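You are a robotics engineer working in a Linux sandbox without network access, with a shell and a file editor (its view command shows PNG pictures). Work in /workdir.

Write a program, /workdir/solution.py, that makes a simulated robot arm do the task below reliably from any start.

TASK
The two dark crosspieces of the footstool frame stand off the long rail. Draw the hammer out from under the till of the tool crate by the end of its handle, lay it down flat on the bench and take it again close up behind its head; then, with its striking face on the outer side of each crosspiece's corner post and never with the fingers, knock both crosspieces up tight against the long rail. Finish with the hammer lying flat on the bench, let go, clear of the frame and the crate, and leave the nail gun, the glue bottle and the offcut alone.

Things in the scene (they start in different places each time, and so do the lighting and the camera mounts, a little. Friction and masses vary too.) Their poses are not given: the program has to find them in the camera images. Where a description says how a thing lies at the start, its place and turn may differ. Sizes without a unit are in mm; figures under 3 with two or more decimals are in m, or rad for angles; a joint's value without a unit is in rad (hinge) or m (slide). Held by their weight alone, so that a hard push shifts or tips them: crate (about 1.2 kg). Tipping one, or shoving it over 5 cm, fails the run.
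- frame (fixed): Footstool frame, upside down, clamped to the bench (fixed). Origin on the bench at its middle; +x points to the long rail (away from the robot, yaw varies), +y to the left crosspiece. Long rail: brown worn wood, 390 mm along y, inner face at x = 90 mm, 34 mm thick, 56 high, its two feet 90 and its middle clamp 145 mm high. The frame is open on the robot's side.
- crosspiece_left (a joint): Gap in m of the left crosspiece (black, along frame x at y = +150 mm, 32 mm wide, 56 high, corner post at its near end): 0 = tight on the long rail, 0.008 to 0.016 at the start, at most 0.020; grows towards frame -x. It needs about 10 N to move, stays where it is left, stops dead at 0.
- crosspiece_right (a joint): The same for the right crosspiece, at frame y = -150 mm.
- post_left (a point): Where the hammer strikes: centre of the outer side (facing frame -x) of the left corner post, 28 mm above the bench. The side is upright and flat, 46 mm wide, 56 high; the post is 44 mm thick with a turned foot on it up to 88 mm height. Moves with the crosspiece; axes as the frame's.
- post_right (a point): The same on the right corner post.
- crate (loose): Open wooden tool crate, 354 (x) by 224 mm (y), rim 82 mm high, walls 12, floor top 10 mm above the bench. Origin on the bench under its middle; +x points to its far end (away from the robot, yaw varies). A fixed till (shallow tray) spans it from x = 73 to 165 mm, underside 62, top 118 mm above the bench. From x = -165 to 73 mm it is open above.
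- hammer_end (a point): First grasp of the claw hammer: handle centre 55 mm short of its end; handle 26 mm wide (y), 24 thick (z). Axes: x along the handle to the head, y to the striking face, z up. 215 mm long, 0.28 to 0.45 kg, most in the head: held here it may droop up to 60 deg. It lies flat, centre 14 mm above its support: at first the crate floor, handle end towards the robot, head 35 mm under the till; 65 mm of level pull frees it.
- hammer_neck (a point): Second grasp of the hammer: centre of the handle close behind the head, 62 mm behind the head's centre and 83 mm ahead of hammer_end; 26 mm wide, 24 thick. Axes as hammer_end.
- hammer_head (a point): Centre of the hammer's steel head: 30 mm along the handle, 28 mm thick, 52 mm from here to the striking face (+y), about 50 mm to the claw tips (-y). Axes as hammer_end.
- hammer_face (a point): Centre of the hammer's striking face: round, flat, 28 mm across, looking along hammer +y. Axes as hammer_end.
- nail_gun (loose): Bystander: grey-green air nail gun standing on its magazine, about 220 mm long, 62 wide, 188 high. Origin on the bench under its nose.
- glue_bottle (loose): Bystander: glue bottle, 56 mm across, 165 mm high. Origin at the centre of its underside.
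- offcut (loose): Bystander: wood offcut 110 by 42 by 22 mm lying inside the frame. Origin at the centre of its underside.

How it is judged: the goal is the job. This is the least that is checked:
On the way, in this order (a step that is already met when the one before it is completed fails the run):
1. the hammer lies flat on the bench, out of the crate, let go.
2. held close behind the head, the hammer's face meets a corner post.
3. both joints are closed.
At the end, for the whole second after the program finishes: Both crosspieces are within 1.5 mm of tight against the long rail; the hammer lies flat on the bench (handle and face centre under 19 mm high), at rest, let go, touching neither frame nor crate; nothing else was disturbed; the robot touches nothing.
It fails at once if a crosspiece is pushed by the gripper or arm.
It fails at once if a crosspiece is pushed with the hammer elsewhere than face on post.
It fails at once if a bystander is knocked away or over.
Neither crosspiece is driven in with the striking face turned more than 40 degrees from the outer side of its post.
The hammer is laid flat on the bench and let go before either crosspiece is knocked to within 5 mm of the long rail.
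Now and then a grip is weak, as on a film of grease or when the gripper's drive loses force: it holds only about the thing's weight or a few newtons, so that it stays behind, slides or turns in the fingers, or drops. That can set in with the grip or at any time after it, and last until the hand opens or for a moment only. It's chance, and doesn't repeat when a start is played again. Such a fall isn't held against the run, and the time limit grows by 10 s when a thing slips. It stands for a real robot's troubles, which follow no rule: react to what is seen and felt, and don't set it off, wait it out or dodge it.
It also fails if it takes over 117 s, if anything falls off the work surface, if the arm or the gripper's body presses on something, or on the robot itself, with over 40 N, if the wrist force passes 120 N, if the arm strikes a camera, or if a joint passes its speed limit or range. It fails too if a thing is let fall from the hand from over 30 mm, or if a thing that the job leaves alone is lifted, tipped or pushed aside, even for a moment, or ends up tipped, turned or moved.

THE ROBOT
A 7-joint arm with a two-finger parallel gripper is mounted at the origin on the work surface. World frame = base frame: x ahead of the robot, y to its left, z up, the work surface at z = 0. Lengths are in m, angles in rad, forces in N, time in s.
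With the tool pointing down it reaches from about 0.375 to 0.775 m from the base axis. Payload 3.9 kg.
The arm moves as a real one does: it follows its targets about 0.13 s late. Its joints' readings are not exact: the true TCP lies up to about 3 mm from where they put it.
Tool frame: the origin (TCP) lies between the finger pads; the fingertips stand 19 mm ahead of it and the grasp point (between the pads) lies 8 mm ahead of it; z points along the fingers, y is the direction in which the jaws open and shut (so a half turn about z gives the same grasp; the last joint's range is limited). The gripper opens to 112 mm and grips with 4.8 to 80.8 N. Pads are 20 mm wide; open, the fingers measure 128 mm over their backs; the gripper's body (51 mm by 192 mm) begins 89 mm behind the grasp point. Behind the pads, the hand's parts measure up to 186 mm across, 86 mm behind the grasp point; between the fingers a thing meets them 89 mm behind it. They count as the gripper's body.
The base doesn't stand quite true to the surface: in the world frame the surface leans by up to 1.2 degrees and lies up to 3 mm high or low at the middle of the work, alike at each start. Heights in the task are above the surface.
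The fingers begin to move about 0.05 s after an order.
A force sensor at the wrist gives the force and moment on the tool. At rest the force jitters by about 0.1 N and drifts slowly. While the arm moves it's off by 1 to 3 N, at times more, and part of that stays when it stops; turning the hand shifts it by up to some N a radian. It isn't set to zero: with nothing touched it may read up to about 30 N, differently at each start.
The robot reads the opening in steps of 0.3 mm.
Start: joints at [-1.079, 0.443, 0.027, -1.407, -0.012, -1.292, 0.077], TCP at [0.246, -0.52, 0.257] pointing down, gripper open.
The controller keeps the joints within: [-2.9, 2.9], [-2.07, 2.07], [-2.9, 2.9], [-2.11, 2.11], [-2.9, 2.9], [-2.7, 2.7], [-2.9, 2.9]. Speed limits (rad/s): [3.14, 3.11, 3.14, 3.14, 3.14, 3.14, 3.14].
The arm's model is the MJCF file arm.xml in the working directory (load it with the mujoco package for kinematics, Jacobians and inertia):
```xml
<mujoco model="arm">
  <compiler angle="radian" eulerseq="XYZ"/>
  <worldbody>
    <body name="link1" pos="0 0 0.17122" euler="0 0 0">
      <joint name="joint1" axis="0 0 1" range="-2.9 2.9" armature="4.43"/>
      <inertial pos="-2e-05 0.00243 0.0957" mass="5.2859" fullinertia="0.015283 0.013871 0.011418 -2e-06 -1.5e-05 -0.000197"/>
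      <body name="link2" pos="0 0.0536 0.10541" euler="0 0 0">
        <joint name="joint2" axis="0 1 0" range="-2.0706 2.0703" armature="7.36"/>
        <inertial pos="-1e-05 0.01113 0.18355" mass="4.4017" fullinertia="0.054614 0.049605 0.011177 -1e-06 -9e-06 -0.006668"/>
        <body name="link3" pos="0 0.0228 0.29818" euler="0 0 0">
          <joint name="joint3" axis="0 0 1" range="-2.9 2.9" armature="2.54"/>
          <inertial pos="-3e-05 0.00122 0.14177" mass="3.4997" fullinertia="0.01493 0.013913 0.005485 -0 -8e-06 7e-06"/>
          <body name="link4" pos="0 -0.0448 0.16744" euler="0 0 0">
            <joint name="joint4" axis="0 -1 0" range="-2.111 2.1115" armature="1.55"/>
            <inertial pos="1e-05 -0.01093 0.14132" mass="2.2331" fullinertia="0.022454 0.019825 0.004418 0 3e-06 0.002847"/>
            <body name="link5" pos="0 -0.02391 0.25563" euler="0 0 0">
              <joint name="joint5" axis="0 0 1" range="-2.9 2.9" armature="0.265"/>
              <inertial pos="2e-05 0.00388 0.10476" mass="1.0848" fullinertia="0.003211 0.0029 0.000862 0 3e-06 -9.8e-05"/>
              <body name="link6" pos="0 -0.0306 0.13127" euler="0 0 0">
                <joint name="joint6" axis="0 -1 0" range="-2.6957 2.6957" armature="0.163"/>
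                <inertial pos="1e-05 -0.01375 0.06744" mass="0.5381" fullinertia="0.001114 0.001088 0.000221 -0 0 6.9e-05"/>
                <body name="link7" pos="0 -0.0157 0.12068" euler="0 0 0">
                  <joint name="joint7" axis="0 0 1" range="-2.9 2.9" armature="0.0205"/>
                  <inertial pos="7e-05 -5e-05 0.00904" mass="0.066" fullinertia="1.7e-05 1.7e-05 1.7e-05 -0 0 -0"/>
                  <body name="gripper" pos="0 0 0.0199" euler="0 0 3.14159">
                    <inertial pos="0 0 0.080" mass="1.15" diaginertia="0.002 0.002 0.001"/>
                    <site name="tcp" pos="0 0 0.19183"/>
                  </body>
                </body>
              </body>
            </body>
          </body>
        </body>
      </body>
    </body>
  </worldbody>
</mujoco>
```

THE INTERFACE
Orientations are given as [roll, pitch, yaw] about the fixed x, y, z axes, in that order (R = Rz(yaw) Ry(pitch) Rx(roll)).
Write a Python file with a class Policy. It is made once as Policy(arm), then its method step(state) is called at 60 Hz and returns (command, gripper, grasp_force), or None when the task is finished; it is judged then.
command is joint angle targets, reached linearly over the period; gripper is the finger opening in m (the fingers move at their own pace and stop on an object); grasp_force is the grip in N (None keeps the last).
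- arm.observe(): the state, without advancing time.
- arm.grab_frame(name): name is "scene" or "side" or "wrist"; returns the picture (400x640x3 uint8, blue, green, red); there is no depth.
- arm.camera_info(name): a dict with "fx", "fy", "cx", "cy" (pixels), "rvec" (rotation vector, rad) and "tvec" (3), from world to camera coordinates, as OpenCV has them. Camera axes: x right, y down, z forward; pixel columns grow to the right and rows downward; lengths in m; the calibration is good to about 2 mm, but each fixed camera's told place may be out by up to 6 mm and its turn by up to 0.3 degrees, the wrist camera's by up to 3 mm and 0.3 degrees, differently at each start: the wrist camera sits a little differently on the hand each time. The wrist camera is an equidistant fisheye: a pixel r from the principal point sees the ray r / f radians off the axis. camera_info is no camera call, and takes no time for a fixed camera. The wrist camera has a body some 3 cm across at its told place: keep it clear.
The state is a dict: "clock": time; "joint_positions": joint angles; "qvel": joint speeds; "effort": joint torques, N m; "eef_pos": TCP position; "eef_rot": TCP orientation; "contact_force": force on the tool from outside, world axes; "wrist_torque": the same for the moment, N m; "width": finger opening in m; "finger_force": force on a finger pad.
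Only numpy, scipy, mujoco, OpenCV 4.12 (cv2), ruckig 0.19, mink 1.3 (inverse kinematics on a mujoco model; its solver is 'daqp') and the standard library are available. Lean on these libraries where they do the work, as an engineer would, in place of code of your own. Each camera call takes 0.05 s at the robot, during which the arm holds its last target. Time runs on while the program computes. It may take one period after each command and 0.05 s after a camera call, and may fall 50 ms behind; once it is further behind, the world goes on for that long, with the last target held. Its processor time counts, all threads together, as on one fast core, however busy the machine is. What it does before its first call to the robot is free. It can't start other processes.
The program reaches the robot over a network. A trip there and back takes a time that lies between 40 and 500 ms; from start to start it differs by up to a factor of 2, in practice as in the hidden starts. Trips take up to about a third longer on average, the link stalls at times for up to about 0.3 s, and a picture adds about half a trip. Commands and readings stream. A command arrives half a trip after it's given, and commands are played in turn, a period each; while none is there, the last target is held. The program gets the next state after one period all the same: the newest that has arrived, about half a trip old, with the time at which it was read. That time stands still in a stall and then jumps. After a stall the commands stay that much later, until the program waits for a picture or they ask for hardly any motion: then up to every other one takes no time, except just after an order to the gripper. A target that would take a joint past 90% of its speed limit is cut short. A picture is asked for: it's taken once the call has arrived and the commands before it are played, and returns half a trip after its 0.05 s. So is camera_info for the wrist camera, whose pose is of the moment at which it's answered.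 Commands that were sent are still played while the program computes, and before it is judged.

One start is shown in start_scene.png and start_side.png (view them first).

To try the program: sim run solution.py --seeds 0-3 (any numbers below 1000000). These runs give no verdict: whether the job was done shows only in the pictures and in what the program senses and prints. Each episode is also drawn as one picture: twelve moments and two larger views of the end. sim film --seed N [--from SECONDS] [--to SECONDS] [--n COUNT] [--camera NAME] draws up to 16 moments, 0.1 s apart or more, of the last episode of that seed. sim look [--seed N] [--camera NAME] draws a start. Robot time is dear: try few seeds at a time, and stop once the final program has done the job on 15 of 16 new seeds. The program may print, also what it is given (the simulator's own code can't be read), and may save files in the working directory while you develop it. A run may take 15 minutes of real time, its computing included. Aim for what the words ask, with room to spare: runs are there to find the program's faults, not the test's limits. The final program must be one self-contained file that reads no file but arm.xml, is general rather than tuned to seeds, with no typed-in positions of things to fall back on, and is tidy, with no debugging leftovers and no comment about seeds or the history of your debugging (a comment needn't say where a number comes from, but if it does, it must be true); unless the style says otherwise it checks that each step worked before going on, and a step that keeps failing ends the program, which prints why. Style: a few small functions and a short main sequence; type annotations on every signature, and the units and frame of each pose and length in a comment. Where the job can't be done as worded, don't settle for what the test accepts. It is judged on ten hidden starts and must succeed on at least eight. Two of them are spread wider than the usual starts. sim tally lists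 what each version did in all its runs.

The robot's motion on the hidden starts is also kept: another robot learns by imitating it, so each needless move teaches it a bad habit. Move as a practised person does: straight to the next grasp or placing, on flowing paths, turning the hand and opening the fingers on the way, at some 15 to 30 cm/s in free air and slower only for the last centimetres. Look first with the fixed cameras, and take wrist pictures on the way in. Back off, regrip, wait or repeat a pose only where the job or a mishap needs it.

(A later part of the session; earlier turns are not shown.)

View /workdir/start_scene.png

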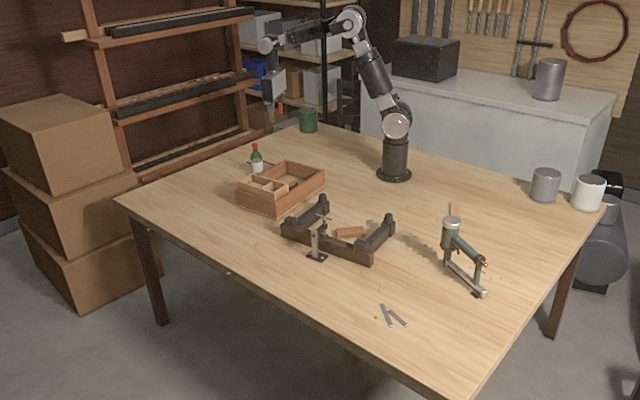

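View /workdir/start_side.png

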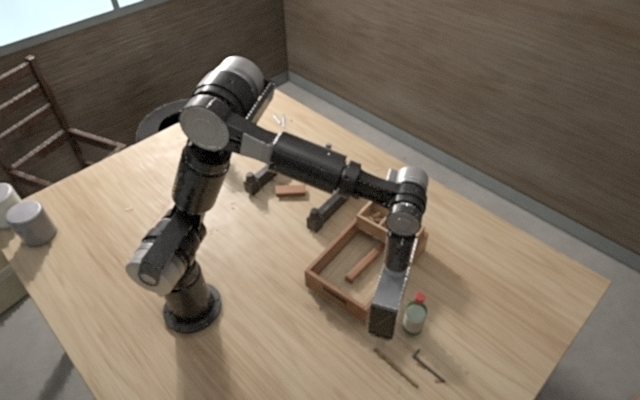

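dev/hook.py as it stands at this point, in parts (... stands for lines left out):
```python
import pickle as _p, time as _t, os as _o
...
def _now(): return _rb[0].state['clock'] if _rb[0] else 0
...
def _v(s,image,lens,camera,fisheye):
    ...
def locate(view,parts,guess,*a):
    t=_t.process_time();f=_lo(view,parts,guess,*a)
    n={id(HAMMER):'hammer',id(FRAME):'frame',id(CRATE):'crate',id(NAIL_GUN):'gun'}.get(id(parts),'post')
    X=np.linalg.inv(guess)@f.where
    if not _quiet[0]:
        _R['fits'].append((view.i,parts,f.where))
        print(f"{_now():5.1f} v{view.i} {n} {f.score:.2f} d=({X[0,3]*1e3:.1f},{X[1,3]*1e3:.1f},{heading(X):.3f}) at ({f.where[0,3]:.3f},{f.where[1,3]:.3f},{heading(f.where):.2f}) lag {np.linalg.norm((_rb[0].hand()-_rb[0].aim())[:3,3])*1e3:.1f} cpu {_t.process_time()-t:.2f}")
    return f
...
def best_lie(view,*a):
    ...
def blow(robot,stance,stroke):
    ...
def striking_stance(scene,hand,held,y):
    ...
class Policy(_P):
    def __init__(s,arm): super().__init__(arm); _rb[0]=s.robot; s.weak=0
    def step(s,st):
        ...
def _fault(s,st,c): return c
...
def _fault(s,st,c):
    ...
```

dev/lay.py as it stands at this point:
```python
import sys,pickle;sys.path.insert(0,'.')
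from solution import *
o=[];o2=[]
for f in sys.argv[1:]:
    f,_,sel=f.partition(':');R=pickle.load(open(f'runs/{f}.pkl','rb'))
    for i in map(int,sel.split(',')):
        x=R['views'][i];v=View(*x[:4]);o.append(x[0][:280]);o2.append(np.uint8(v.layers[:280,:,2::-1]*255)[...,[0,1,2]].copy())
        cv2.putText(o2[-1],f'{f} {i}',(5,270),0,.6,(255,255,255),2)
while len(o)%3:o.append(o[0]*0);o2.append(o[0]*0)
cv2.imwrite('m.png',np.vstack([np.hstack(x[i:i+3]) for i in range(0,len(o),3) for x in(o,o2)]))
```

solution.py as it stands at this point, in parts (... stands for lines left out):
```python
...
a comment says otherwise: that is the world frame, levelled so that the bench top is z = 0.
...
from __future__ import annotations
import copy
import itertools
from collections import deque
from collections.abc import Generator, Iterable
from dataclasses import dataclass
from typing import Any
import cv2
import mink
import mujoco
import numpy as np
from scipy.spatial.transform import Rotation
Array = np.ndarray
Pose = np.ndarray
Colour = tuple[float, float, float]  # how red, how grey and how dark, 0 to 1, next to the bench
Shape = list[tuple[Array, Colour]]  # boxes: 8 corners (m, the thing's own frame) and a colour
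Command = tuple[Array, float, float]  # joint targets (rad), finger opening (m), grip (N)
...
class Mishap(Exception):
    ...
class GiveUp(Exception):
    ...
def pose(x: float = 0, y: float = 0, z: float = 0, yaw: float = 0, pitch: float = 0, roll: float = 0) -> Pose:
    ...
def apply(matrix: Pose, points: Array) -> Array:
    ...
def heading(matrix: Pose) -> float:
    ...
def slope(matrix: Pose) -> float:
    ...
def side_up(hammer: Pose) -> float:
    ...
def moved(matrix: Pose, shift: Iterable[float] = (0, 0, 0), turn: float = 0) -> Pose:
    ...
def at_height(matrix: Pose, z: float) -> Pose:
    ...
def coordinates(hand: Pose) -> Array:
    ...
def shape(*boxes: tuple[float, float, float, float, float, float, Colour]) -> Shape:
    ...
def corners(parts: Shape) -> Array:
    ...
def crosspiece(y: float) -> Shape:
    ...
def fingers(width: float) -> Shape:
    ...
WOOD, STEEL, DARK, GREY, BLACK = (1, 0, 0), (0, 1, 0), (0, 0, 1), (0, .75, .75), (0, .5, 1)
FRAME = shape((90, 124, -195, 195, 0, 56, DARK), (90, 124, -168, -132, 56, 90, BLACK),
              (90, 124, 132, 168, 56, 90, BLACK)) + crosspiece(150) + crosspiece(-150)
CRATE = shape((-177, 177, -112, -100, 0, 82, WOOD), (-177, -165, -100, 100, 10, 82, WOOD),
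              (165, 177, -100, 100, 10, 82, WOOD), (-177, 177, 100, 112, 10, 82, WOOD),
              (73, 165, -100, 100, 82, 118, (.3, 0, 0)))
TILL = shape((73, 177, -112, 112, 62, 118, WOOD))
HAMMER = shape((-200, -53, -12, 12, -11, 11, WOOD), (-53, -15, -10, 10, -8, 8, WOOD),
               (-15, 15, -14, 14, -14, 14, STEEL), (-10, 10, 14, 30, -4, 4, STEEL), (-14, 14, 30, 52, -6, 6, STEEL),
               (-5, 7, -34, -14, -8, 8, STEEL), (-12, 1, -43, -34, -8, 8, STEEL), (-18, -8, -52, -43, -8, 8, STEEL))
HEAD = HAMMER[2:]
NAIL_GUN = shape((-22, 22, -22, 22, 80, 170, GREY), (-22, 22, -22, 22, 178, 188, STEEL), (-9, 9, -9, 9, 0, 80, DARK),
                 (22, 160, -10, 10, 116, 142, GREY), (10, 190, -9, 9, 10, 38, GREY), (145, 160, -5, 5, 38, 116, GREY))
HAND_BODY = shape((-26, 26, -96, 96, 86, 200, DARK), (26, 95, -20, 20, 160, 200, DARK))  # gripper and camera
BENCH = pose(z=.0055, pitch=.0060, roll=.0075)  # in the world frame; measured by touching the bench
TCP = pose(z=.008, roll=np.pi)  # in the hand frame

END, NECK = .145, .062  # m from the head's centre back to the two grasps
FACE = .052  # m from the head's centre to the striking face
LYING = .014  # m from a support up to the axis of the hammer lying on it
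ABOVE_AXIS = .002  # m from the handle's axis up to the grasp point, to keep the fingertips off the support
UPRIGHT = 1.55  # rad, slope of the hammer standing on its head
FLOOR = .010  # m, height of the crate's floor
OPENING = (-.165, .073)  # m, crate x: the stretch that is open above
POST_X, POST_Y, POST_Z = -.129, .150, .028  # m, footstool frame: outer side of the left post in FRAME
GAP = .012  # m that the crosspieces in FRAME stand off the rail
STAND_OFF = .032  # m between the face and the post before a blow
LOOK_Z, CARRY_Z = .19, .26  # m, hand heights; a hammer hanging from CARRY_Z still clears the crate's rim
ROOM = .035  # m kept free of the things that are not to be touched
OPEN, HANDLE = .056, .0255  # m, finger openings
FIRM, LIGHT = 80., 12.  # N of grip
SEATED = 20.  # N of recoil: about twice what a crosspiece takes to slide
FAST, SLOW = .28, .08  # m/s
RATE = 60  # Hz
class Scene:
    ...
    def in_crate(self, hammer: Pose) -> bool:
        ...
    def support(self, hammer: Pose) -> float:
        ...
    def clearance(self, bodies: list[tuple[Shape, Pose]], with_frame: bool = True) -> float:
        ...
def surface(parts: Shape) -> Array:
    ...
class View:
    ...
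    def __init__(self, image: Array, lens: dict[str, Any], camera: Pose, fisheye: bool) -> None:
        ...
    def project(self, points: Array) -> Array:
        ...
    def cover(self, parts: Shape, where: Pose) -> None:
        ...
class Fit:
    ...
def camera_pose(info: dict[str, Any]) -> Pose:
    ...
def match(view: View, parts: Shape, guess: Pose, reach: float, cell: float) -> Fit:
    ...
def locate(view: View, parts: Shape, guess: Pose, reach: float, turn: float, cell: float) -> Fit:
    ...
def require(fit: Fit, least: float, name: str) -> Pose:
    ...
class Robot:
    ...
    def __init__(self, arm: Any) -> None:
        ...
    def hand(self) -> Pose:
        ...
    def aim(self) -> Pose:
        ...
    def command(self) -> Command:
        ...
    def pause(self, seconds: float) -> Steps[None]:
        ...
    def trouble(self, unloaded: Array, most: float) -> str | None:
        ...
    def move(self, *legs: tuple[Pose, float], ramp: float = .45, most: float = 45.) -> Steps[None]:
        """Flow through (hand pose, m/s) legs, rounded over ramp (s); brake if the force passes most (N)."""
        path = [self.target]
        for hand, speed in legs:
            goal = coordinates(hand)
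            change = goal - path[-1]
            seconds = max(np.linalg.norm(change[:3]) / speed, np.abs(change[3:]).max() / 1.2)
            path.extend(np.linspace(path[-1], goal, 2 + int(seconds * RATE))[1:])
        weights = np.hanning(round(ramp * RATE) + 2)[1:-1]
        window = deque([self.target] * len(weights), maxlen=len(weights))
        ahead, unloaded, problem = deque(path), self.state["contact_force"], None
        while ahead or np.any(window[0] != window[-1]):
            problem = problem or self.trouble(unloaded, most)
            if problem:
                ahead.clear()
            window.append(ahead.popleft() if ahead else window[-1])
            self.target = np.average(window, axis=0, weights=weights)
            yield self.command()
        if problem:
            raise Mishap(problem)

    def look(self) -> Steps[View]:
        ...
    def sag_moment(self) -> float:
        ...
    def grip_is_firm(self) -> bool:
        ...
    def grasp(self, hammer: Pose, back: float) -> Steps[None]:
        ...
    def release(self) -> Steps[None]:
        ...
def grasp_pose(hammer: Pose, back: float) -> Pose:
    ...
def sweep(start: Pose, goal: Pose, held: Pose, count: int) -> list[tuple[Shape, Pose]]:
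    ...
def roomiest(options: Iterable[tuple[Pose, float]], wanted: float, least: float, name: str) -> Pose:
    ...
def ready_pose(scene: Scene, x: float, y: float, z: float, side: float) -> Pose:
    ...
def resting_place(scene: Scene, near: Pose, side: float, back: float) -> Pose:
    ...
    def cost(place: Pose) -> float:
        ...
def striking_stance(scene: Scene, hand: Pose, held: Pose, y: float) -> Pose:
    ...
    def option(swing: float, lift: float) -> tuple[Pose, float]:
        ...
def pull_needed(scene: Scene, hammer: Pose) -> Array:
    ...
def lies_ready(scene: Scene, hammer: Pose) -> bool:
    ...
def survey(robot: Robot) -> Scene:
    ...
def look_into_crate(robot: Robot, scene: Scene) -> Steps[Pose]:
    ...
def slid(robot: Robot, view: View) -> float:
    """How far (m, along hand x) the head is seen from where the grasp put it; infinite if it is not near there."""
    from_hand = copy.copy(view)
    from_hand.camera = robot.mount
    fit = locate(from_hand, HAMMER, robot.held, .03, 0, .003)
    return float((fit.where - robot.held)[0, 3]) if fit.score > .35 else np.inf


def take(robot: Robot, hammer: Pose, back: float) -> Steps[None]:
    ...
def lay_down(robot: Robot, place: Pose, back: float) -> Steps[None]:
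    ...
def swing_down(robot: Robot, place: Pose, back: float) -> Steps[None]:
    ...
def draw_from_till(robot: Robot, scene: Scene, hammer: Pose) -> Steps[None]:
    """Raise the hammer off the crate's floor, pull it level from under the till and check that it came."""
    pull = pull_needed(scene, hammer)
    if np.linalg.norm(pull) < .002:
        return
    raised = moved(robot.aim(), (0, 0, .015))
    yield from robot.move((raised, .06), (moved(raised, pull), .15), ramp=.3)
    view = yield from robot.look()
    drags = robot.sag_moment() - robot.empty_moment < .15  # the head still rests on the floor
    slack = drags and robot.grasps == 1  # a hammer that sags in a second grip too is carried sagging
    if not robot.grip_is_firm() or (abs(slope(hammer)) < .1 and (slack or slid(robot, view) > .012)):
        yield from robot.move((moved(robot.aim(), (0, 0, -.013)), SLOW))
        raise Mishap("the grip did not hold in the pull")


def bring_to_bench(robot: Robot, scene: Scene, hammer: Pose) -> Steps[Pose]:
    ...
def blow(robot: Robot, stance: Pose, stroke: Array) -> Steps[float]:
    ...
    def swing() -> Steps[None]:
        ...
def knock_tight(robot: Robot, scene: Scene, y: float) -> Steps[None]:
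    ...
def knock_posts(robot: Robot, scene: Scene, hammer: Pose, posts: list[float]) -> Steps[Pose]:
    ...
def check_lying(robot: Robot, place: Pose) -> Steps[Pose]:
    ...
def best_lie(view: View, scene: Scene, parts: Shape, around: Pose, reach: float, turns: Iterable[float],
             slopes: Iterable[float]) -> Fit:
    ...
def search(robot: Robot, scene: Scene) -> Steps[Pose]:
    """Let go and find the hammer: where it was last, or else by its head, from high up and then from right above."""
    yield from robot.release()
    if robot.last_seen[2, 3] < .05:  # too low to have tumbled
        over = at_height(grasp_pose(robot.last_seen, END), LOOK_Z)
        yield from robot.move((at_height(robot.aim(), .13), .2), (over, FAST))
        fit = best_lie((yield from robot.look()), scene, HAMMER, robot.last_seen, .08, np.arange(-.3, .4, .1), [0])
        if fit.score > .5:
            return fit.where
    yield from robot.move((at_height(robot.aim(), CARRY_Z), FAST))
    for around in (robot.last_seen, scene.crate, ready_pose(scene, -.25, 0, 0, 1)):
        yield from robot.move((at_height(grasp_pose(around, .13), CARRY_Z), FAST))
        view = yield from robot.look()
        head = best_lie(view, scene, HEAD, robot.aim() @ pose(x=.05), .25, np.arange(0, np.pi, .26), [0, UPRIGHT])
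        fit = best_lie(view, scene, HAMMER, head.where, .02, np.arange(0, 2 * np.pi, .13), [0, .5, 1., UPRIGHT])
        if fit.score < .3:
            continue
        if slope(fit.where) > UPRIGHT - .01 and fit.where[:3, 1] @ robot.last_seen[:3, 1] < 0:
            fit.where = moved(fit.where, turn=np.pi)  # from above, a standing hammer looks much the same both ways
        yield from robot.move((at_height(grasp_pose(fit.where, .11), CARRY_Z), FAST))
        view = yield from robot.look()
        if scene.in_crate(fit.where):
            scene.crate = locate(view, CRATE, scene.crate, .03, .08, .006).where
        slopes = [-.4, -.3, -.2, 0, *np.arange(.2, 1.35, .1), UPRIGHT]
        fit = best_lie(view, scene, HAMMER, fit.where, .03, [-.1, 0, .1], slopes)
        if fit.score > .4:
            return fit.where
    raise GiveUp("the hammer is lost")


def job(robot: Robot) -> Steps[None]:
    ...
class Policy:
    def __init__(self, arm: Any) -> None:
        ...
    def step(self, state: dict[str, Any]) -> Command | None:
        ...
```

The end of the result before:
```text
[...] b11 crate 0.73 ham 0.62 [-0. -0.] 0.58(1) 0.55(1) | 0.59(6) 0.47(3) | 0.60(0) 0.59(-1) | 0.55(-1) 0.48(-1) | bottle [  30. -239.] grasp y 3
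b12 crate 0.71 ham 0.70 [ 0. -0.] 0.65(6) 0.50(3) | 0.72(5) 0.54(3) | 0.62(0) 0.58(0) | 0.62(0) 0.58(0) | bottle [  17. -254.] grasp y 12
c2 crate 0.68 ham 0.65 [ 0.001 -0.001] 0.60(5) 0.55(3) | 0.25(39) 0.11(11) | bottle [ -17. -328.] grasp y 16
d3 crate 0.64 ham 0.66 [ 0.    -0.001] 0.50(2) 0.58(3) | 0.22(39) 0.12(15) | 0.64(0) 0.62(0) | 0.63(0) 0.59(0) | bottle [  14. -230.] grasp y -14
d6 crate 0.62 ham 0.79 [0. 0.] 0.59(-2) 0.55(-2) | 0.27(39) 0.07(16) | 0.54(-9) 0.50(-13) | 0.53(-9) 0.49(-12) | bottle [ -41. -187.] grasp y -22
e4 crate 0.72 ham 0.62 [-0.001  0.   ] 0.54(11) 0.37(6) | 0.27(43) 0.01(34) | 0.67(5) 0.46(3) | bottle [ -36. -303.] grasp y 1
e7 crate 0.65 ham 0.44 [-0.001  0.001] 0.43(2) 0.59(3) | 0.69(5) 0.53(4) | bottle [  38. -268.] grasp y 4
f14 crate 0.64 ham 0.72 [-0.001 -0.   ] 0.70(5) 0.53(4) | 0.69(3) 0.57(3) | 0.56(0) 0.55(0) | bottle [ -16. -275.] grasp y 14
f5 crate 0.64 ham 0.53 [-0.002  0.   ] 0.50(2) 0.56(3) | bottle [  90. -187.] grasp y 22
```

```bash
cd /workdir; python - <<'E'
s=open('solution.py').read()
def rep(a,b):
    global s
    assert s.count(a)==1,a
    s=s.replace(a,b)
rep("locate(from_hand, HAMMER,","locate(from_hand, HEAD,")
rep("if fit.score > .35 else np.inf","if fit.score > .27 else np.inf")
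rep("slid(robot, view) > .012","slid(robot, view) > .010")
open('solution.py','w').write(s)
h=open('dev/hook.py').read().replace("id(HAMMER):'hammer',","id(HAMMER):'hammer',id(HEAD):'head',");open('dev/hook.py','w').write(h)
E
cat > dev/kin.py <<'E'
import sys,pickle,glob;sys.path.insert(0,'.')
from solution import *
d=pickle.load(open('data/s0.pkl','rb'))
class A:
    def observe(s): return dict(d['state'],width=.0255)
    def camera_info(s,n): return d['wrist'][1]
def run(r,gen):
    q=r.joints.q;E=[];V=[];Q=[]
    for c in gen:
        T=np.linalg.inv(BENCH)@r.joints.get_transform_frame_to_world('tcp','site').as_matrix()@np.linalg.inv(TCP)
        X=np.linalg.inv(r.aim())@T;E.append((np.linalg.norm(X[:3,3])*1e3,np.degrees(Rotation.from_matrix(X[:3,:3]).magnitude())));V.append(abs(c[0]-q).max()*60);q=c[0];Q.append(q)
    return 'err mm/deg',np.max(E,0).round(1),'end',np.round(E[-1],1),'v %.2f'%max(V),'q',q.round(2)
def replay(r,L):
    for x in L: r.target=x[1];yield r.command()
for f in ('a8','b11','b12','c2','f5'):
    r=Robot(A());print(f,*run(r,replay(r,pickle.load(open(f'runs/{f}.pkl','rb'))['log'])))
for fx,fy,fa in ((.55,.05,0),(.53,.1,.3),(.54,.1,-.35),(.52,0,0),(.55,.25,-.3),(.78,.25,-.3)):
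  for gun in ((0,.45),(-.08,.25)):
    F=pose(fx,fy,0,fa);sc=Scene(F@pose(-.12,-.4),F,F@pose(*gun,0,1.2));r=Robot(A());held=pose(NECK,0,-.002)
    def go():
        p=resting_place(sc,F@pose(POST_X,-.03),1,END)
        yield from r.move((at_height(grasp_pose(p,END),.19),FAST));yield from r.move((grasp_pose(p,END),.2));yield from r.move((grasp_pose(p,NECK),.2))
        for y in (-.15,.15):
            st=striking_stance(sc,r.aim(),held,y)@np.linalg.inv(held);print('  r %.3f'%np.hypot(*st[:2,3]),'slope %.1f'%slope(st),end='')
            yield from r.move((st,.25));yield from r.move((moved(st,.063*F[:3,0]),.18),ramp=.15);yield from r.move((st,.18),ramp=.2)
        yield from lay_down(r,resting_place(sc,r.aim()@held,1,NECK),NECK)
    try: print(fx,fy,fa,*run(r,go()))
    except GiveUp as e: print(e)
E
python dev/kin.py
```

```text
a8 err mm/deg [0.5 0. ] end [0. 0.] v 1.87 q [ 0.77  0.49  0.01 -1.86  0.01 -0.79  2.32]
b11 err mm/deg [0.3 0. ] end [0. 0.] v 2.30 q [ 0.95  0.61  0.01 -1.63  0.01 -0.9   2.45]
b12 err mm/deg [0.5 0. ] end [0. 0.] v 2.30 q [ 0.96  0.54  0.01 -1.76  0.01 -0.84  2.54]
c2 err mm/deg [0.1 0. ] end [0. 0.] v 1.89 q [ 0.8   0.68  0.01 -1.51  0.01 -0.95  2.32]
f5 err mm/deg [0.3 0. ] end [0. 0.] v 1.78 q [-0.01  0.39  0.   -2.05  0.01 -0.71 -1.66]
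  r 0.339 slope -0.0  r 0.427 slope -0.00.55 0.05 0 err mm/deg [2.5 0.2] end [0. 0.] v 2.30 q [ 0.79  0.49  0.01 -2.06  0.01 -0.58  2.36]
  r 0.339 slope -0.0  r 0.420 slope 0.60.55 0.05 0 err mm/deg [8.1 0.5] end [0.2 0. ] v 2.30 q [ 0.99  0.51 -0.18 -2.07  0.18 -0.57  2.25]
  r 0.356 slope -0.0  r 0.356 slope -0.00.53 0.1 0.3 err mm/deg [12.2  0.9] end [0.8 0.1] v 2.30 q [ 1.42  0.63 -0.61 -2.07  0.63 -0.63  1.64]
  r 0.356 slope -0.0  r 0.352 slope 0.60.53 0.1 0.3 err mm/deg [13.5  1. ] end [1.7 0.1] v 2.30 q [ 1.65  0.81 -0.94 -2.07  0.98 -0.79  1.36]
  r 0.323 slope -0.0  r 0.556 slope -0.00.54 0.1 -0.35 err mm/deg [7.  0.5] end [0. 0.] v 2.30 q [ 0.82  0.69  0.01 -1.66  0.01 -0.79  2.74]
  r 0.323 slope -0.0  r 0.545 slope 0.60.54 0.1 -0.35 err mm/deg [7.  0.5] end [0. 0.] v 2.30 q [ 0.86  0.64  0.01 -1.77  0.01 -0.73  2.76]
  r 0.319 slope -0.0  r 0.373 slope -0.00.52 0 0 err mm/deg [18.9  1.3] end [0.4 0. ] v 2.30 q [ 1.08  0.54 -0.35 -2.07  0.35 -0.58  2.05]
  r 0.319 slope -0.0  r 0.366 slope 0.60.52 0 0 err mm/deg [25.6  1.8] end [0.7 0.1] v 2.30 q [ 1.3   0.62 -0.59 -2.07  0.6  -0.62  1.87]
  r 0.394 slope -0.0  r 0.658 slope -0.00.55 0.25 -0.3 err mm/deg [0.4 0. ] end [0. 0.] v 2.24 q [ 0.97  0.86  0.01 -1.29  0.01 -0.98  2.75]
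  r 0.394 slope -0.0  r 0.647 slope 0.60.55 0.25 -0.3 err mm/deg [0.4 0. ] end [0. 0.] v 2.24 q [ 1.01  0.8   0.01 -1.42  0.01 -0.92  2.75]
  r 0.596 slope -0.0  r 0.821 slope -0.00.78 0.25 -0.3 err mm/deg [7.4 0.5] end [0. 0.] v 2.30 q [ 0.74  1.32  0.   -0.33  0.   -1.49  2.62]
  r 0.596 slope -0.0  r 0.811 slope 0.60.78 0.25 -0.3 err mm/deg [0.1 0. ] end [0. 0.] v 1.66 q [ 0.76  1.15  0.   -0.68  0.01 -1.31  2.63]
```

```bash
cd /workdir; python - <<'E'
s=open('solution.py').read()
def rep(a,b):
    global s
    assert s.count(a)==1,a
    s=s.replace(a,b)
rep("""            self.target = np.average(window, axis=0, weights=weights)
            yield self.command()
""","""            self.target = np.average(window, axis=0, weights=weights)
            for _ in range(3):  # close to the base the joints may need longer than the path allows
                yield self.command()
                if np.linalg.norm(self.reach.compute_error(self.joints)[:3]) < .003:
                    break
""")
rep("robot.last_seen, .08, np.arange","robot.last_seen, .15, np.arange")
open('solution.py','w').write(s)
E
python dev/kin.py | tail -12; awk 'length>120{print FILENAME": "FNR": "length}' solution.py; wc -l solution.py; sed -n '255,$p' solution.py
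```

```text
  r 0.339 slope -0.0  r 0.427 slope -0.00.55 0.05 0 err mm/deg [2.5 0.2] end [0. 0.] v 2.30 q [ 0.79  0.49  0.01 -2.06  0.01 -0.58  2.36]
  r 0.339 slope -0.0  r 0.420 slope 0.60.55 0.05 0 err mm/deg [3.9 0.3] end [0.2 0. ] v 2.30 q [ 0.99  0.51 -0.18 -2.07  0.18 -0.57  2.25]
  r 0.356 slope -0.0  r 0.356 slope -0.00.53 0.1 0.3 err mm/deg [12.2  0.9] end [0.8 0.1] v 2.30 q [ 1.42  0.63 -0.61 -2.07  0.63 -0.63  1.64]
  r 0.356 slope -0.0  r 0.352 slope 0.60.53 0.1 0.3 err mm/deg [13.5  1. ] end [1.7 0.1] v 2.30 q [ 1.65  0.81 -0.94 -2.07  0.98 -0.79  1.36]
  r 0.323 slope -0.0  r 0.556 slope -0.00.54 0.1 -0.35 err mm/deg [7.  0.5] end [0. 0.] v 2.30 q [ 0.82  0.69  0.01 -1.66  0.01 -0.79  2.74]
  r 0.323 slope -0.0  r 0.545 slope 0.60.54 0.1 -0.35 err mm/deg [7.  0.5] end [0. 0.] v 2.30 q [ 0.86  0.64  0.01 -1.77  0.01 -0.73  2.76]
  r 0.319 slope -0.0  r 0.373 slope -0.00.52 0 0 err mm/deg [18.9  1.3] end [0.4 0. ] v 2.30 q [ 1.08  0.54 -0.35 -2.07  0.35 -0.58  2.05]
  r 0.319 slope -0.0  r 0.366 slope 0.60.52 0 0 err mm/deg [25.6  1.8] end [0.7 0.1] v 2.30 q [ 1.3   0.62 -0.59 -2.07  0.6  -0.62  1.87]
  r 0.394 slope -0.0  r 0.658 slope -0.00.55 0.25 -0.3 err mm/deg [0.4 0. ] end [0. 0.] v 2.24 q [ 0.97  0.86  0.01 -1.29  0.01 -0.98  2.75]
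  r 0.394 slope -0.0  r 0.647 slope 0.60.55 0.25 -0.3 err mm/deg [0.4 0. ] end [0. 0.] v 2.24 q [ 1.01  0.8   0.01 -1.42  0.01 -0.92  2.75]
  r 0.596 slope -0.0  r 0.821 slope -0.00.78 0.25 -0.3 err mm/deg [7.4 0.5] end [0. 0.] v 2.30 q [ 0.74  1.32  0.   -0.33  0.   -1.49  2.62]
  r 0.596 slope -0.0  r 0.811 slope 0.60.78 0.25 -0.3 err mm/deg [0.1 0. ] end [0. 0.] v 1.66 q [ 0.76  1.15  0.   -0.68  0.01 -1.31  2.63]
solution.py: 354: 122
solution.py: 356: 121
solution.py: 437: 121
714 solution.py
        fits = [match(view, parts, moved(guess, turn=k * step), reach, cell) for k in range(-count, count + 1)]
        best = max(fits, key=lambda fit: fit.evidence)
        guess, reach, turn, step, cell = best.where, 2 * cell, step / 2, step / 2, cell / 1.45
    return best


def require(fit: Fit, least: float, name: str) -> Pose:
    if fit.score < least:
        raise GiveUp(f"cannot see the {name} (match {fit.score:.2f})")
    return fit.where


# ---------------------------------------------------------------- motion

class Robot:
    """The arm, driven in hand poses. Methods that take time are generators of commands."""

    def __init__(self, arm: Any) -> None:
        model = mujoco.MjModel.from_xml_path("arm.xml")
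        self.reach = mink.FrameTask("tcp", "site", 1., .5, lm_damping=.1)
        self.elbow_up = mink.PostureTask(model, np.array([0, 0, .007, 0, .007, 0, 0]))
        self.elbow_up.set_target(np.zeros(7))
        self.limits = [mink.ConfigurationLimit(model, min_distance_from_limits=.04),
                       mink.VelocityLimit(model, {f"joint{i}": 2.3 for i in range(1, 8)})]
        self.arm, self.state = arm, arm.observe()
        self.joints = mink.Configuration(model, self.state["joint_positions"])
        self.lens = arm.camera_info("wrist")
        self.mount = np.linalg.inv(self.hand()) @ camera_pose(self.lens)  # wrist camera in the hand frame
        self.target = coordinates(self.hand())
        self.opening, self.force = OPEN, FIRM
        self.held: Pose | None = None  # the hammer in the hand frame, while it is gripped
        self.grasps = 0
        self.empty_moment = 0.  # N m, sag_moment just before the last grasp
        self.last_seen = np.eye(4)  # where the hammer was last seen or felt

    def hand(self) -> Pose:
        """The hand as the joints' readings put it."""
        roll, pitch, yaw = self.state["eef_rot"]
        return np.linalg.inv(BENCH) @ pose(*self.state["eef_pos"], yaw, pitch, roll) @ np.linalg.inv(TCP)

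    def aim(self) -> Pose:
        """The hand as last commanded."""
        return pose(*self.target)

    def command(self) -> Command:
        self.reach.set_target(mink.SE3.from_matrix(BENCH @ self.aim() @ TCP))
        speeds = mink.solve_ik(self.joints, [self.reach, self.elbow_up], 1 / RATE, "daqp", 1e-4, limits=self.limits)
        self.joints.integrate_inplace(speeds, 1 / RATE)
        return self.joints.q, self.opening, self.force

    def pause(self, seconds: float) -> Steps[None]:
        for _ in range(round(seconds * RATE)):
            yield self.command()

    def trouble(self, unloaded: Array, most: float) -> str | None:
        """What is felt to be wrong, given the force reading at rest and the most to be expected (N)."""
        if self.held is not None:
            if self.state["width"] < HANDLE - .008:
                self.held = None
                return "the hammer slipped out of the fingers"
            self.last_seen = self.hand() @ self.held
        if np.linalg.norm(self.state["contact_force"] - unloaded) > most:
            return "the hand met something"
        return None

    def move(self, *legs: tuple[Pose, float], ramp: float = .45, most: float = 45.) -> Steps[None]:
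        """Flow through (hand pose, m/s) legs, rounded over ramp (s); brake if the force passes most (N)."""
        path = [self.target]
        for hand, speed in legs:
            goal = coordinates(hand)
            change = goal - path[-1]
            seconds = max(np.linalg.norm(change[:3]) / speed, np.abs(change[3:]).max() / 1.2)
            path.extend(np.linspace(path[-1], goal, 2 + int(seconds * RATE))[1:])
        weights = np.hanning(round(ramp * RATE) + 2)[1:-1]
        window = deque([self.target] * len(weights), maxlen=len(weights))
        ahead, unloaded, problem = deque(path), self.state["contact_force"], None
        while ahead or np.any(window[0] != window[-1]):
            problem = problem or self.trouble(unloaded, most)
            if problem:
                ahead.clear()
            window.append(ahead.popleft() if ahead else window[-1])
            self.target = np.average(window, axis=0, weights=weights)
            for _ in range(3):  # close to the base the joints may need longer than the path allows
                yield self.command()
                if np.linalg.norm(self.reach.compute_error(self.joints)[:3]) < .003:
                    break
        if problem:
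            raise Mishap(problem)

    def look(self) -> Steps[View]:
        """A wrist picture, once the arm has caught up with its target."""
        yield from self.pause(.2)
        image = self.arm.grab_frame("wrist")
        self.state = self.arm.observe()
        view = View(image, self.lens, self.hand() @ self.mount, fisheye=True)
        view.cover(fingers(self.state["width"]), self.hand())
        return view

    def sag_moment(self) -> float:
        """Wrist moment (N m) that tips the hand's x side down, taken about the gripper's middle, where it is quietest."""
        axes = self.hand()[:3, :3]
        return float((self.state["wrist_torque"] + np.cross(.12 * axes[:, 2], self.state["contact_force"])) @ axes[:, 1])

    def grip_is_firm(self) -> bool:
        return self.state["finger_force"] > FIRM / 2 and abs(self.state["width"] - HANDLE) < .005

    def grasp(self, hammer: Pose, back: float) -> Steps[None]:
        """Close on the handle, back (m) behind the head's centre."""
        self.opening, self.force, self.grasps = 0., FIRM, self.grasps + 1
        for _ in range(2 * RATE):
            if self.state["width"] > (OPEN + HANDLE) / 2:
                self.empty_moment = self.sag_moment()
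            yield self.command()
            if self.grip_is_firm():
                self.held = pose(z=-ABOVE_AXIS, pitch=slope(hammer)) @ pose(x=back, roll=np.pi * (side_up(hammer) < 0))
                return
        raise Mishap("no firm grip on the handle")

    def release(self) -> Steps[None]:
        self.opening, self.held = OPEN, None
        yield from self.pause(.15)


# ---------------------------------------------------------------- planning

def grasp_pose(hammer: Pose, back: float) -> Pose:
    """The hand, upright, on the handle back (m) behind the head's centre."""
    x, y, z = apply(hammer, np.array([-back, 0, 0]))
    return pose(x, y, z + ABOVE_AXIS, heading(hammer))


def sweep(start: Pose, goal: Pose, held: Pose, count: int) -> list[tuple[Shape, Pose]]:
    """Hand and hammer (held: hand frame) at count places on the way from one hand pose to another."""
    hands = [pose(*c) for c in np.linspace(coordinates(start), coordinates(goal), count + 1)[1:]]
    return [body for hand in hands for body in ((HAND_BODY, hand), (HAMMER, hand @ held))]


def roomiest(options: Iterable[tuple[Pose, float]], wanted: float, least: float, name: str) -> Pose:
    """Of (pose, clearance) options, the first with the wanted clearance (m), or else the one with the most."""
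    tried = []
    for option, room in options:
        if room >= wanted:
            return option
        tried.append((option, room))
    option, room = max(tried, key=lambda pair: pair[1])
    if room < least:
        raise GiveUp(f"no room to {name}")
    return option


def ready_pose(scene: Scene, x: float, y: float, z: float, side: float) -> Pose:
    """The hammer with its head at x, y, z (m, footstool frame) and its face towards the rail."""
    return scene.frame @ pose(x, y, z, -side * np.pi / 2, roll=np.pi * (side < 0))


def resting_place(scene: Scene, near: Pose, side: float, back: float) -> Pose:
    """A free place for the hammer before the frame, close to near and in easy reach; held back (m) behind its head."""
    def cost(place: Pose) -> float:
        cramped = max(0., .41 - np.linalg.norm(grasp_pose(place, NECK)[:2, 3]))  # m too close to the base
        return np.linalg.norm((place - near)[:2, 3]) + 3 * cramped

    lane = POST_X - STAND_OFF - FACE - .008
    places = [ready_pose(scene, lane - x, y, LYING, side) for x in (0, .03, .06) for y in np.arange(-.2, .21, .025)]
    options = ((place, scene.clearance([(HAMMER, place), (HAND_BODY, grasp_pose(place, back)),
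                                        (HAND_BODY, grasp_pose(place, NECK))])) for place in sorted(places, key=cost))
    return roomiest(options, ROOM, .015, "lay the hammer down")


def striking_stance(scene: Scene, hand: Pose, held: Pose, y: float) -> Pose:
    """The hammer standing off the post at y (m, footstool frame): square to it where there is room,
    else with its handle raised or swung aside as little as will do."""
    side = side_up(held)

    def option(swing: float, lift: float) -> tuple[Pose, float]:
        square = ready_pose(scene, POST_X - STAND_OFF - FACE, y, POST_Z + .002, side)
        hammer = square @ pose(y=FACE) @ pose(yaw=swing) @ pose(y=-FACE, pitch=side * lift)
        hammer = moved(hammer, -.014 * abs(np.sin(swing)) * scene.frame[:3, 0])  # the face's rim leads
        stance = hammer @ np.linalg.inv(held)
        deepest = moved(stance, (STAND_OFF + GAP + .005) * scene.frame[:3, 0])
        bodies = sweep(hand, stance, held, 5) + sweep(stance, deepest, held, 2)
        return hammer, scene.clearance(bodies, with_frame=False)

    angles = sorted(itertools.product((0, .12, .24, .36, -.18), (0, .2, .4, .6, .8)), key=lambda a: 2 * abs(a[0]) + a[1])
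    return roomiest(itertools.starmap(option, angles), ROOM, .012, "swing the hammer")


def pull_needed(scene: Scene, hammer: Pose) -> Array:
    """The level shift (m, bench axes) that brings a hammer in the crate clear of the till."""
    xs = apply(np.linalg.inv(scene.crate) @ hammer, corners(HAMMER))[..., 0]  # m, crate frame
    to_middle = (xs.min() + xs.max() - sum(OPENING)) / 2 + .002
    return -max(0., min(to_middle, xs.max() - OPENING[1] + .015)) * scene.crate[:3, 0]


def lies_ready(scene: Scene, hammer: Pose) -> bool:
    """Whether the hammer lies flat and free before the frame, its face towards the rail."""
    local = np.linalg.inv(scene.frame) @ hammer
    placed = -.35 < local[0, 3] < POST_X - FACE - .02 and abs(local[1, 3]) < .25 and local[0, 1] > .96
    room = scene.clearance([(HAMMER, hammer), (HAND_BODY, grasp_pose(hammer, NECK))])
    return placed and abs(slope(hammer)) < .1 and not scene.in_crate(hammer) and room > .01


# ---------------------------------------------------------------- the steps of the job

def survey(robot: Robot) -> Scene:
    """Search the arm's working area for the crate and the frame, and beside the frame for the nail gun."""
    lens = robot.arm.camera_info("scene")
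    view = View(robot.arm.grab_frame("scene"), lens, camera_pose(lens), fisheye=False)
    middle = pose(x=.575)  # of the arm's reach
    crate = require(locate(view, CRATE, middle, .55, .9, .012), .3, "crate")
    frame = require(locate(view, FRAME, middle, .4, .9, .012), .12, "frame")
    nail_gun = require(locate(view, NAIL_GUN, frame @ pose(y=.42), .27, np.pi, .012), .1, "nail gun")
    return Scene(crate, frame, nail_gun)


def look_into_crate(robot: Robot, scene: Scene) -> Steps[Pose]:
    """Go over the crate, correct its pose and return the hammer's."""
    yield from robot.move((scene.crate @ pose(x=-.085, z=LOOK_Z), FAST))
    view = yield from robot.look()
    crate = require(locate(view, CRATE, scene.crate, .04, .05, .006), .2, "crate")
    error = (crate - scene.crate)[:3, 3]  # m: the fixed camera's, much the same for all three things
    scene.crate, scene.frame, scene.nail_gun = crate, moved(scene.frame, error), moved(scene.nail_gun, error)
    view.cover(TILL, scene.crate)
    under_till = scene.crate @ pose(x=OPENING[1] + .035, z=FLOOR + LYING)
    return require(locate(view, HAMMER, under_till, .055, .35, .004), .25, "hammer")


def slid(robot: Robot, view: View) -> float:
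    """How far (m, along hand x) the head is seen from where the grasp put it; infinite if it is not near there."""
    from_hand = copy.copy(view)
    from_hand.camera = robot.mount
    fit = locate(from_hand, HEAD, robot.held, .03, 0, .003)
    return float((fit.where - robot.held)[0, 3]) if fit.score > .27 else np.inf


def take(robot: Robot, hammer: Pose, back: float) -> Steps[None]:
    """Come down on the handle, back (m) behind the head's centre, and grip it."""
    robot.last_seen, grasp = hammer, grasp_pose(hammer, back)
    over = min(.08, robot.aim()[2, 3] - grasp[2, 3] - .01)  # m: from here on straight down
    yield from robot.move((moved(grasp, (0, 0, over)), FAST), (moved(grasp, (0, 0, .015)), .2), (grasp, SLOW))
    yield from robot.grasp(hammer, back)


def lay_down(robot: Robot, place: Pose, back: float) -> Steps[None]:
    """Lay the hammer, held level and back (m) behind its head, at place and let go."""
    down = moved(grasp_pose(place, back), (0, 0, .001))
    for command in robot.move((moved(down, (0, 0, .015)), .2), (down, SLOW), most=80.):
        if robot.aim()[2, 3] < down[2, 3] + .003:
            robot.force = LIGHT  # lets the hammer settle flat in the fingers
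        yield command
    yield from robot.pause(.1)
    yield from robot.release()


def swing_down(robot: Robot, place: Pose, back: float) -> Steps[None]:
    """Lay a sagging hammer at place: tilt it off the vertical, set its head down and lower the handle about it.
    The fingertips stop above a lying handle, in case it has fallen out under them."""
    legs = []
    for angle, tilt in ((1.4, .55), (1.2, .55), (1., .55), (.8, .45), (.6, .3), (.4, .15)):
        hand = grasp_pose(place @ pose(pitch=side_up(place) * angle), back)
        legs.append((moved(hand, (0, 0, .01)) @ pose(pitch=-tilt * back / END), .15))
    yield from robot.move(*legs, (moved(grasp_pose(place, back), (0, 0, .022)), SLOW), most=80.)
    yield from robot.pause(.1)
    yield from robot.release()


def draw_from_till(robot: Robot, scene: Scene, hammer: Pose) -> Steps[None]:
    """Raise the hammer off the crate's floor, pull it level from under the till and check that it came."""
    pull = pull_needed(scene, hammer)
    if np.linalg.norm(pull) < .002:
        return
    raised = moved(robot.aim(), (0, 0, .015))
    yield from robot.move((raised, .06), (moved(raised, pull), .15), ramp=.3)
    view = yield from robot.look()
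    drags = robot.sag_moment() - robot.empty_moment < .15  # the head still rests on the floor
    slack = drags and robot.grasps == 1  # a hammer that sags in a second grip too is carried sagging
    if not robot.grip_is_firm() or (abs(slope(hammer)) < .1 and (slack or slid(robot, view) > .010)):
        yield from robot.move((moved(robot.aim(), (0, 0, -.013)), SLOW))
        raise Mishap("the grip did not hold in the pull")


def bring_to_bench(robot: Robot, scene: Scene, hammer: Pose) -> Steps[Pose]:
    """Take the hammer by the end of its handle, lay it before the frame and return where."""
    grasps = ((pose(x=back), scene.clearance([(fingers(OPEN) + HAND_BODY, grasp_pose(hammer, back))]))
              for back in (END, END - .03, END + .025, NECK + .025, NECK))
    back = roomiest(grasps, .008, .001, "grasp the hammer")[0, 3]
    yield from take(robot, hammer, back)
    if scene.in_crate(hammer):
        yield from draw_from_till(robot, scene, hammer)
    place = resting_place(scene, scene.frame @ pose(x=POST_X, y=-.03 * side_up(hammer)), side_up(hammer), back)
    top, over = at_height(robot.aim(), CARRY_Z), at_height(grasp_pose(place, back), LOOK_Z)
    past_crate = at_height(pose(*(.3 * coordinates(top) + .7 * coordinates(over))), CARRY_Z)
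    yield from robot.move((top, .25), (past_crate, FAST), (over, FAST))

    view = yield from robot.look()
    level = abs(slope(hammer)) < .1 and robot.grip_is_firm() and abs(slid(robot, view)) < .015
    view.cover(HAMMER, robot.hand() @ robot.held)
    frame = require(locate(view, FRAME, scene.frame, .035, .04, .006), .2, "frame")
    correction = frame @ np.linalg.inv(scene.frame)
    scene.frame, scene.nail_gun, place = frame, correction @ scene.nail_gun, correction @ place
    yield from (lay_down if level else swing_down)(robot, place, back)
    return place


def blow(robot: Robot, stance: Pose, stroke: Array) -> Steps[float]:
    """Strike from a hand pose through a stroke (m, bench axes) and come back; return the recoil (N)."""
    def swing() -> Steps[None]:
        yield from robot.move((moved(stance, stroke), .18), ramp=.15, most=90.)
        yield from robot.pause(.15)
        yield from robot.move((stance, .18), ramp=.2, most=90.)
        for _ in range(2 * RATE):  # the readings come late
            if reached and (robot.hand() - stance)[:3, 3] @ along < STAND_OFF / 2:
                break
            yield robot.command()

    along = stroke / np.linalg.norm(stroke)
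    unloaded, recoil, reached = robot.state["contact_force"], {}, False
    for command in swing():
        recoil[robot.state["clock"]] = (unloaded - robot.state["contact_force"]) @ along
        reached |= (robot.hand() - stance)[:3, 3] @ along > STAND_OFF / 2
        yield command
    return float(np.median(sorted(recoil.values())[-5:]))


def knock_tight(robot: Robot, scene: Scene, y: float) -> Steps[None]:
    """Strike the post at y (m, footstool frame), deeper each time, until it is felt to stop dead."""
    along, across = scene.frame[:3, :2].T
    hammer = striking_stance(scene, robot.aim(), robot.held, y)
    stance = hammer @ np.linalg.inv(robot.held)
    lifted = at_height(robot.aim(), max(robot.aim()[2, 3], POST_Z))
    yield from robot.move((lifted, SLOW), (stance, .25))

    view = yield from robot.look()
    slip = slid(robot, view)
    if abs(slip) > .015 or not robot.grip_is_firm():
        raise Mishap("the hammer has shifted in the fingers")
    expected = scene.frame @ pose(y=y)
    post = require(locate(view, crosspiece(0), expected, .025, 0, .003), .12, "post")
    miss = ((post - expected)[:3, 3] - slip * stance[:3, 0]) @ across  # m from the face to the post's middle
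    if abs(miss) > .007:
        stance = moved(stance, miss * across)
        yield from robot.move((stance, SLOW), ramp=.25)
    tight = STAND_OFF + GAP + np.clip((post - expected)[:3, 3] @ along, -.005, .005)  # m ahead of the face
    for give in (.019, .026, .033):  # m aimed past the tight position, to be taken up by the arm
        recoil = yield from blow(robot, stance, (tight + give) * along)
        if not robot.grip_is_firm():
            raise Mishap("the grip gave way under a blow")
        if recoil > SEATED:
            return
    raise Mishap("the crosspiece was not felt to stop")


def knock_posts(robot: Robot, scene: Scene, hammer: Pose, posts: list[float]) -> Steps[Pose]:
    """Take the hammer behind its head, knock the open posts (y in m, footstool frame), lay it down; return where."""
    yield from take(robot, hammer, NECK)
    try:
        for y in sorted(posts, key=lambda y: y * side_up(hammer)):
            yield from knock_tight(robot, scene, y)
            posts.remove(y)
    except Mishap as mishap:
        if robot.held is None:
            raise
        print(f"{mishap}: laying it down for a new grip")
    place = resting_place(scene, robot.aim() @ robot.held, side_up(hammer), NECK)
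    yield from lay_down(robot, place, NECK)
    return place


def check_lying(robot: Robot, place: Pose) -> Steps[Pose]:
    """Draw the open hand up over the hammer's neck and see that the hammer lies at place."""
    robot.last_seen = place
    yield from robot.move((moved(robot.aim(), (0, 0, .02)), .15), (at_height(grasp_pose(place, NECK), .07), .2))
    view = yield from robot.look()
    fits = [locate(view, HAMMER, place @ pose(roll=roll), .06, .1, .005) for roll in (0, np.pi)]
    fit = max(fits, key=lambda fit: fit.evidence)
    if fit.score < .45:
        raise Mishap("the hammer is not where it was laid")
    return fit.where


def best_lie(view: View, scene: Scene, parts: Shape, around: Pose, reach: float, turns: Iterable[float],
             slopes: Iterable[float]) -> Fit:
    """Fit (part of) a hammer resting within reach (m) of a pose, at any of the turns from it and slopes (rad)."""
    for known, where in ((CRATE + TILL, scene.crate), (FRAME, scene.frame), (NAIL_GUN, scene.nail_gun)):
        view.cover(known, where)
    fits = []
    for turn, pitch, roll in itertools.product(turns, slopes, (0, np.pi)):
        if roll == 0 or pitch < UPRIGHT:
            lie = pose(*around[:2, 3], 0, heading(around) + turn, pitch, roll)
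            lie = at_height(lie, scene.support(around) - apply(lie, corners(HAMMER))[..., 2].min())
            fits.append(match(view, parts, lie, reach, .005))
    likely = sorted(fits, key=lambda fit: fit.evidence)[-4:]
    return max((locate(view, parts, fit.where, .01, .1, .005) for fit in likely), key=lambda fit: fit.evidence)


def search(robot: Robot, scene: Scene) -> Steps[Pose]:
    """Let go and find the hammer: where it was last, or else by its head, from high up and then from right above."""
    yield from robot.release()
    if robot.last_seen[2, 3] < .05:  # too low to have tumbled
        over = at_height(grasp_pose(robot.last_seen, END), LOOK_Z)
        yield from robot.move((at_height(robot.aim(), .13), .2), (over, FAST))
        fit = best_lie((yield from robot.look()), scene, HAMMER, robot.last_seen, .15, np.arange(-.3, .4, .1), [0])
        if fit.score > .5:
            return fit.where
    yield from robot.move((at_height(robot.aim(), CARRY_Z), FAST))
    for around in (robot.last_seen, scene.crate, ready_pose(scene, -.25, 0, 0, 1)):
        yield from robot.move((at_height(grasp_pose(around, .13), CARRY_Z), FAST))
        view = yield from robot.look()
        head = best_lie(view, scene, HEAD, robot.aim() @ pose(x=.05), .25, np.arange(0, np.pi, .26), [0, UPRIGHT])
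        fit = best_lie(view, scene, HAMMER, head.where, .02, np.arange(0, 2 * np.pi, .13), [0, .5, 1., UPRIGHT])
        if fit.score < .3:
            continue
        if slope(fit.where) > UPRIGHT - .01 and fit.where[:3, 1] @ robot.last_seen[:3, 1] < 0:
            fit.where = moved(fit.where, turn=np.pi)  # from above, a standing hammer looks much the same both ways
        yield from robot.move((at_height(grasp_pose(fit.where, .11), CARRY_Z), FAST))
        view = yield from robot.look()
        if scene.in_crate(fit.where):
            scene.crate = locate(view, CRATE, scene.crate, .03, .08, .006).where
        slopes = [-.4, -.3, -.2, 0, *np.arange(.2, 1.35, .1), UPRIGHT]
        fit = best_lie(view, scene, HAMMER, fit.where, .03, [-.1, 0, .1], slopes)
        if fit.score > .4:
            return fit.where
    raise GiveUp("the hammer is lost")


def job(robot: Robot) -> Steps[None]:
    scene = survey(robot)
    hammer = yield from look_into_crate(robot, scene)
    posts, laid = [-POST_Y, POST_Y], False
    for _ in range(8):
        try:
            if hammer is None:
                hammer = yield from search(robot, scene)
            if not (laid and lies_ready(scene, hammer)):
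                place = yield from bring_to_bench(robot, scene, hammer)
                laid = True
            elif posts:
                place = yield from knock_posts(robot, scene, hammer, posts)
            else:
                print("done: both crosspieces are tight and the hammer lies on the bench")
                return
            hammer = yield from check_lying(robot, place)
        except Mishap as mishap:
            print(f"{mishap}: looking for the hammer")
            hammer = None
    raise GiveUp("too many tries have failed")


class Policy:
    def __init__(self, arm: Any) -> None:
        cv2.setNumThreads(1)
        self.robot = Robot(arm)
        self.steps = job(self.robot)

    def step(self, state: dict[str, Any]) -> Command | None:
        self.robot.state = state
        try:
            return next(self.steps, None)
        except (GiveUp, Mishap) as reason:
            print(f"stopping: {reason}")
            return None
```

```bash
cd /workdir; python - <<'E'
s=open('solution.py').read()
def rep(a,b):
    global s
    assert s.count(a)==1,a
    s=s.replace(a,b)
rep('''        """Wrist moment (N m) that tips the hand's x side down, taken about the gripper's middle, where it is quietest."""
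        axes = self.hand()[:3, :3]
        return float((self.state["wrist_torque"] + np.cross(.12 * axes[:, 2], self.state["contact_force"])) @ axes[:, 1])
''','''        """Moment (N m) that tips the hand's x side down, taken 0.12 m below the sensor, where it jitters least."""
        _, across, up = self.hand()[:3, :3].T
        return float((self.state["wrist_torque"] + np.cross(.12 * up, self.state["contact_force"])) @ across)
''')
rep('''    angles = sorted(itertools.product((0, .12, .24, .36, -.18), (0, .2, .4, .6, .8)), key=lambda a: 2 * abs(a[0]) + a[1])
''','''    swings, lifts = (0, .12, .24, .36, -.18), (0, .2, .4, .6, .8)  # rad
    angles = sorted(itertools.product(swings, lifts), key=lambda pair: 2 * abs(pair[0]) + pair[1])
''')
rep("    lane = POST_X - STAND_OFF - FACE - .008\n","    lane = POST_X - STAND_OFF - FACE - .008  # m, footstool x of a head whose face passes clear of the posts\n")
rep("sum(OPENING)) / 2 + .002\n","sum(OPENING)) / 2 + .002  # m, leaving a little more room at the till\n")
rep("    local = np.linalg.inv(scene.frame) @ hammer\n","    local = np.linalg.inv(scene.frame) @ hammer  # footstool frame\n")
rep("        self.target = coordinates(self.hand())\n","        self.target = coordinates(self.hand())  # m and rad, bench frame\n")
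rep("OPENING = (","OPEN_ABOVE = (")
s=s.replace("OPENING[","OPEN_ABOVE[").replace("sum(OPENING)","sum(OPEN_ABOVE)")
rep("def job(robot: Robot) -> Steps[None]:\n",'def job(robot: Robot) -> Steps[None]:\n    """Bring the hammer out, knock the posts, see it lying free; after a mishap, find it and go on from there."""\n')
open('solution.py','w').write(s)
k=open('dev/kin.py').read()
k=k.replace("yield from r.move((at_height(grasp_pose(p,END),.19),FAST));","yield from r.move((pose(.35,-.25,.26),FAST),(at_height(grasp_pose(p,END),.26),FAST));")
open('dev/kin.py','w').write(k)
E
python dev/kin.py | tail -12;awk 'length>120{print FILENAME": "FNR": "length}' solution.py
```

```text
  r 0.339 slope -0.0  r 0.427 slope -0.00.55 0.05 0 err mm/deg [2.5 0.2] end [0. 0.] v 2.30 q [ 0.79  0.49  0.01 -2.06  0.01 -0.58  2.36]
  r 0.339 slope -0.0  r 0.420 slope 0.60.55 0.05 0 err mm/deg [3.9 0.3] end [0.2 0. ] v 2.30 q [ 0.99  0.51 -0.18 -2.07  0.18 -0.57  2.25]
  r 0.356 slope -0.0  r 0.356 slope -0.00.53 0.1 0.3 err mm/deg [12.2  0.9] end [0.8 0.1] v 2.30 q [ 1.42  0.63 -0.61 -2.07  0.63 -0.63  1.64]
  r 0.356 slope -0.0  r 0.352 slope 0.60.53 0.1 0.3 err mm/deg [13.5  1. ] end [1.7 0.1] v 2.30 q [ 1.65  0.81 -0.94 -2.07  0.98 -0.79  1.36]
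  r 0.323 slope -0.0  r 0.556 slope -0.00.54 0.1 -0.35 err mm/deg [7.  0.5] end [0. 0.] v 2.30 q [ 0.82  0.69  0.01 -1.66  0.01 -0.79  2.74]
  r 0.323 slope -0.0  r 0.545 slope 0.60.54 0.1 -0.35 err mm/deg [7.  0.5] end [0. 0.] v 2.30 q [ 0.86  0.64  0.01 -1.77  0.01 -0.73  2.76]
  r 0.319 slope -0.0  r 0.373 slope -0.00.52 0 0 err mm/deg [18.9  1.3] end [0.4 0. ] v 2.30 q [ 1.08  0.54 -0.35 -2.07  0.35 -0.58  2.05]
  r 0.319 slope -0.0  r 0.366 slope 0.60.52 0 0 err mm/deg [25.6  1.8] end [0.7 0.1] v 2.30 q [ 1.3   0.62 -0.59 -2.07  0.6  -0.62  1.87]
  r 0.394 slope -0.0  r 0.658 slope -0.00.55 0.25 -0.3 err mm/deg [0.4 0. ] end [0. 0.] v 1.88 q [ 0.97  0.86  0.01 -1.29  0.01 -0.98  2.75]
  r 0.394 slope -0.0  r 0.647 slope 0.60.55 0.25 -0.3 err mm/deg [0.4 0. ] end [0. 0.] v 1.67 q [ 1.01  0.8   0.01 -1.42  0.01 -0.92  2.75]
  r 0.596 slope -0.0  r 0.821 slope -0.00.78 0.25 -0.3 err mm/deg [7.4 0.5] end [0. 0.] v 2.30 q [ 0.74  1.32  0.   -0.33  0.   -1.49  2.62]
  r 0.596 slope -0.0  r 0.811 slope 0.60.78 0.25 -0.3 err mm/deg [0.1 0. ] end [0. 0.] v 1.66 q [ 0.76  1.15  0.   -0.68  0.01 -1.31  2.63]
```

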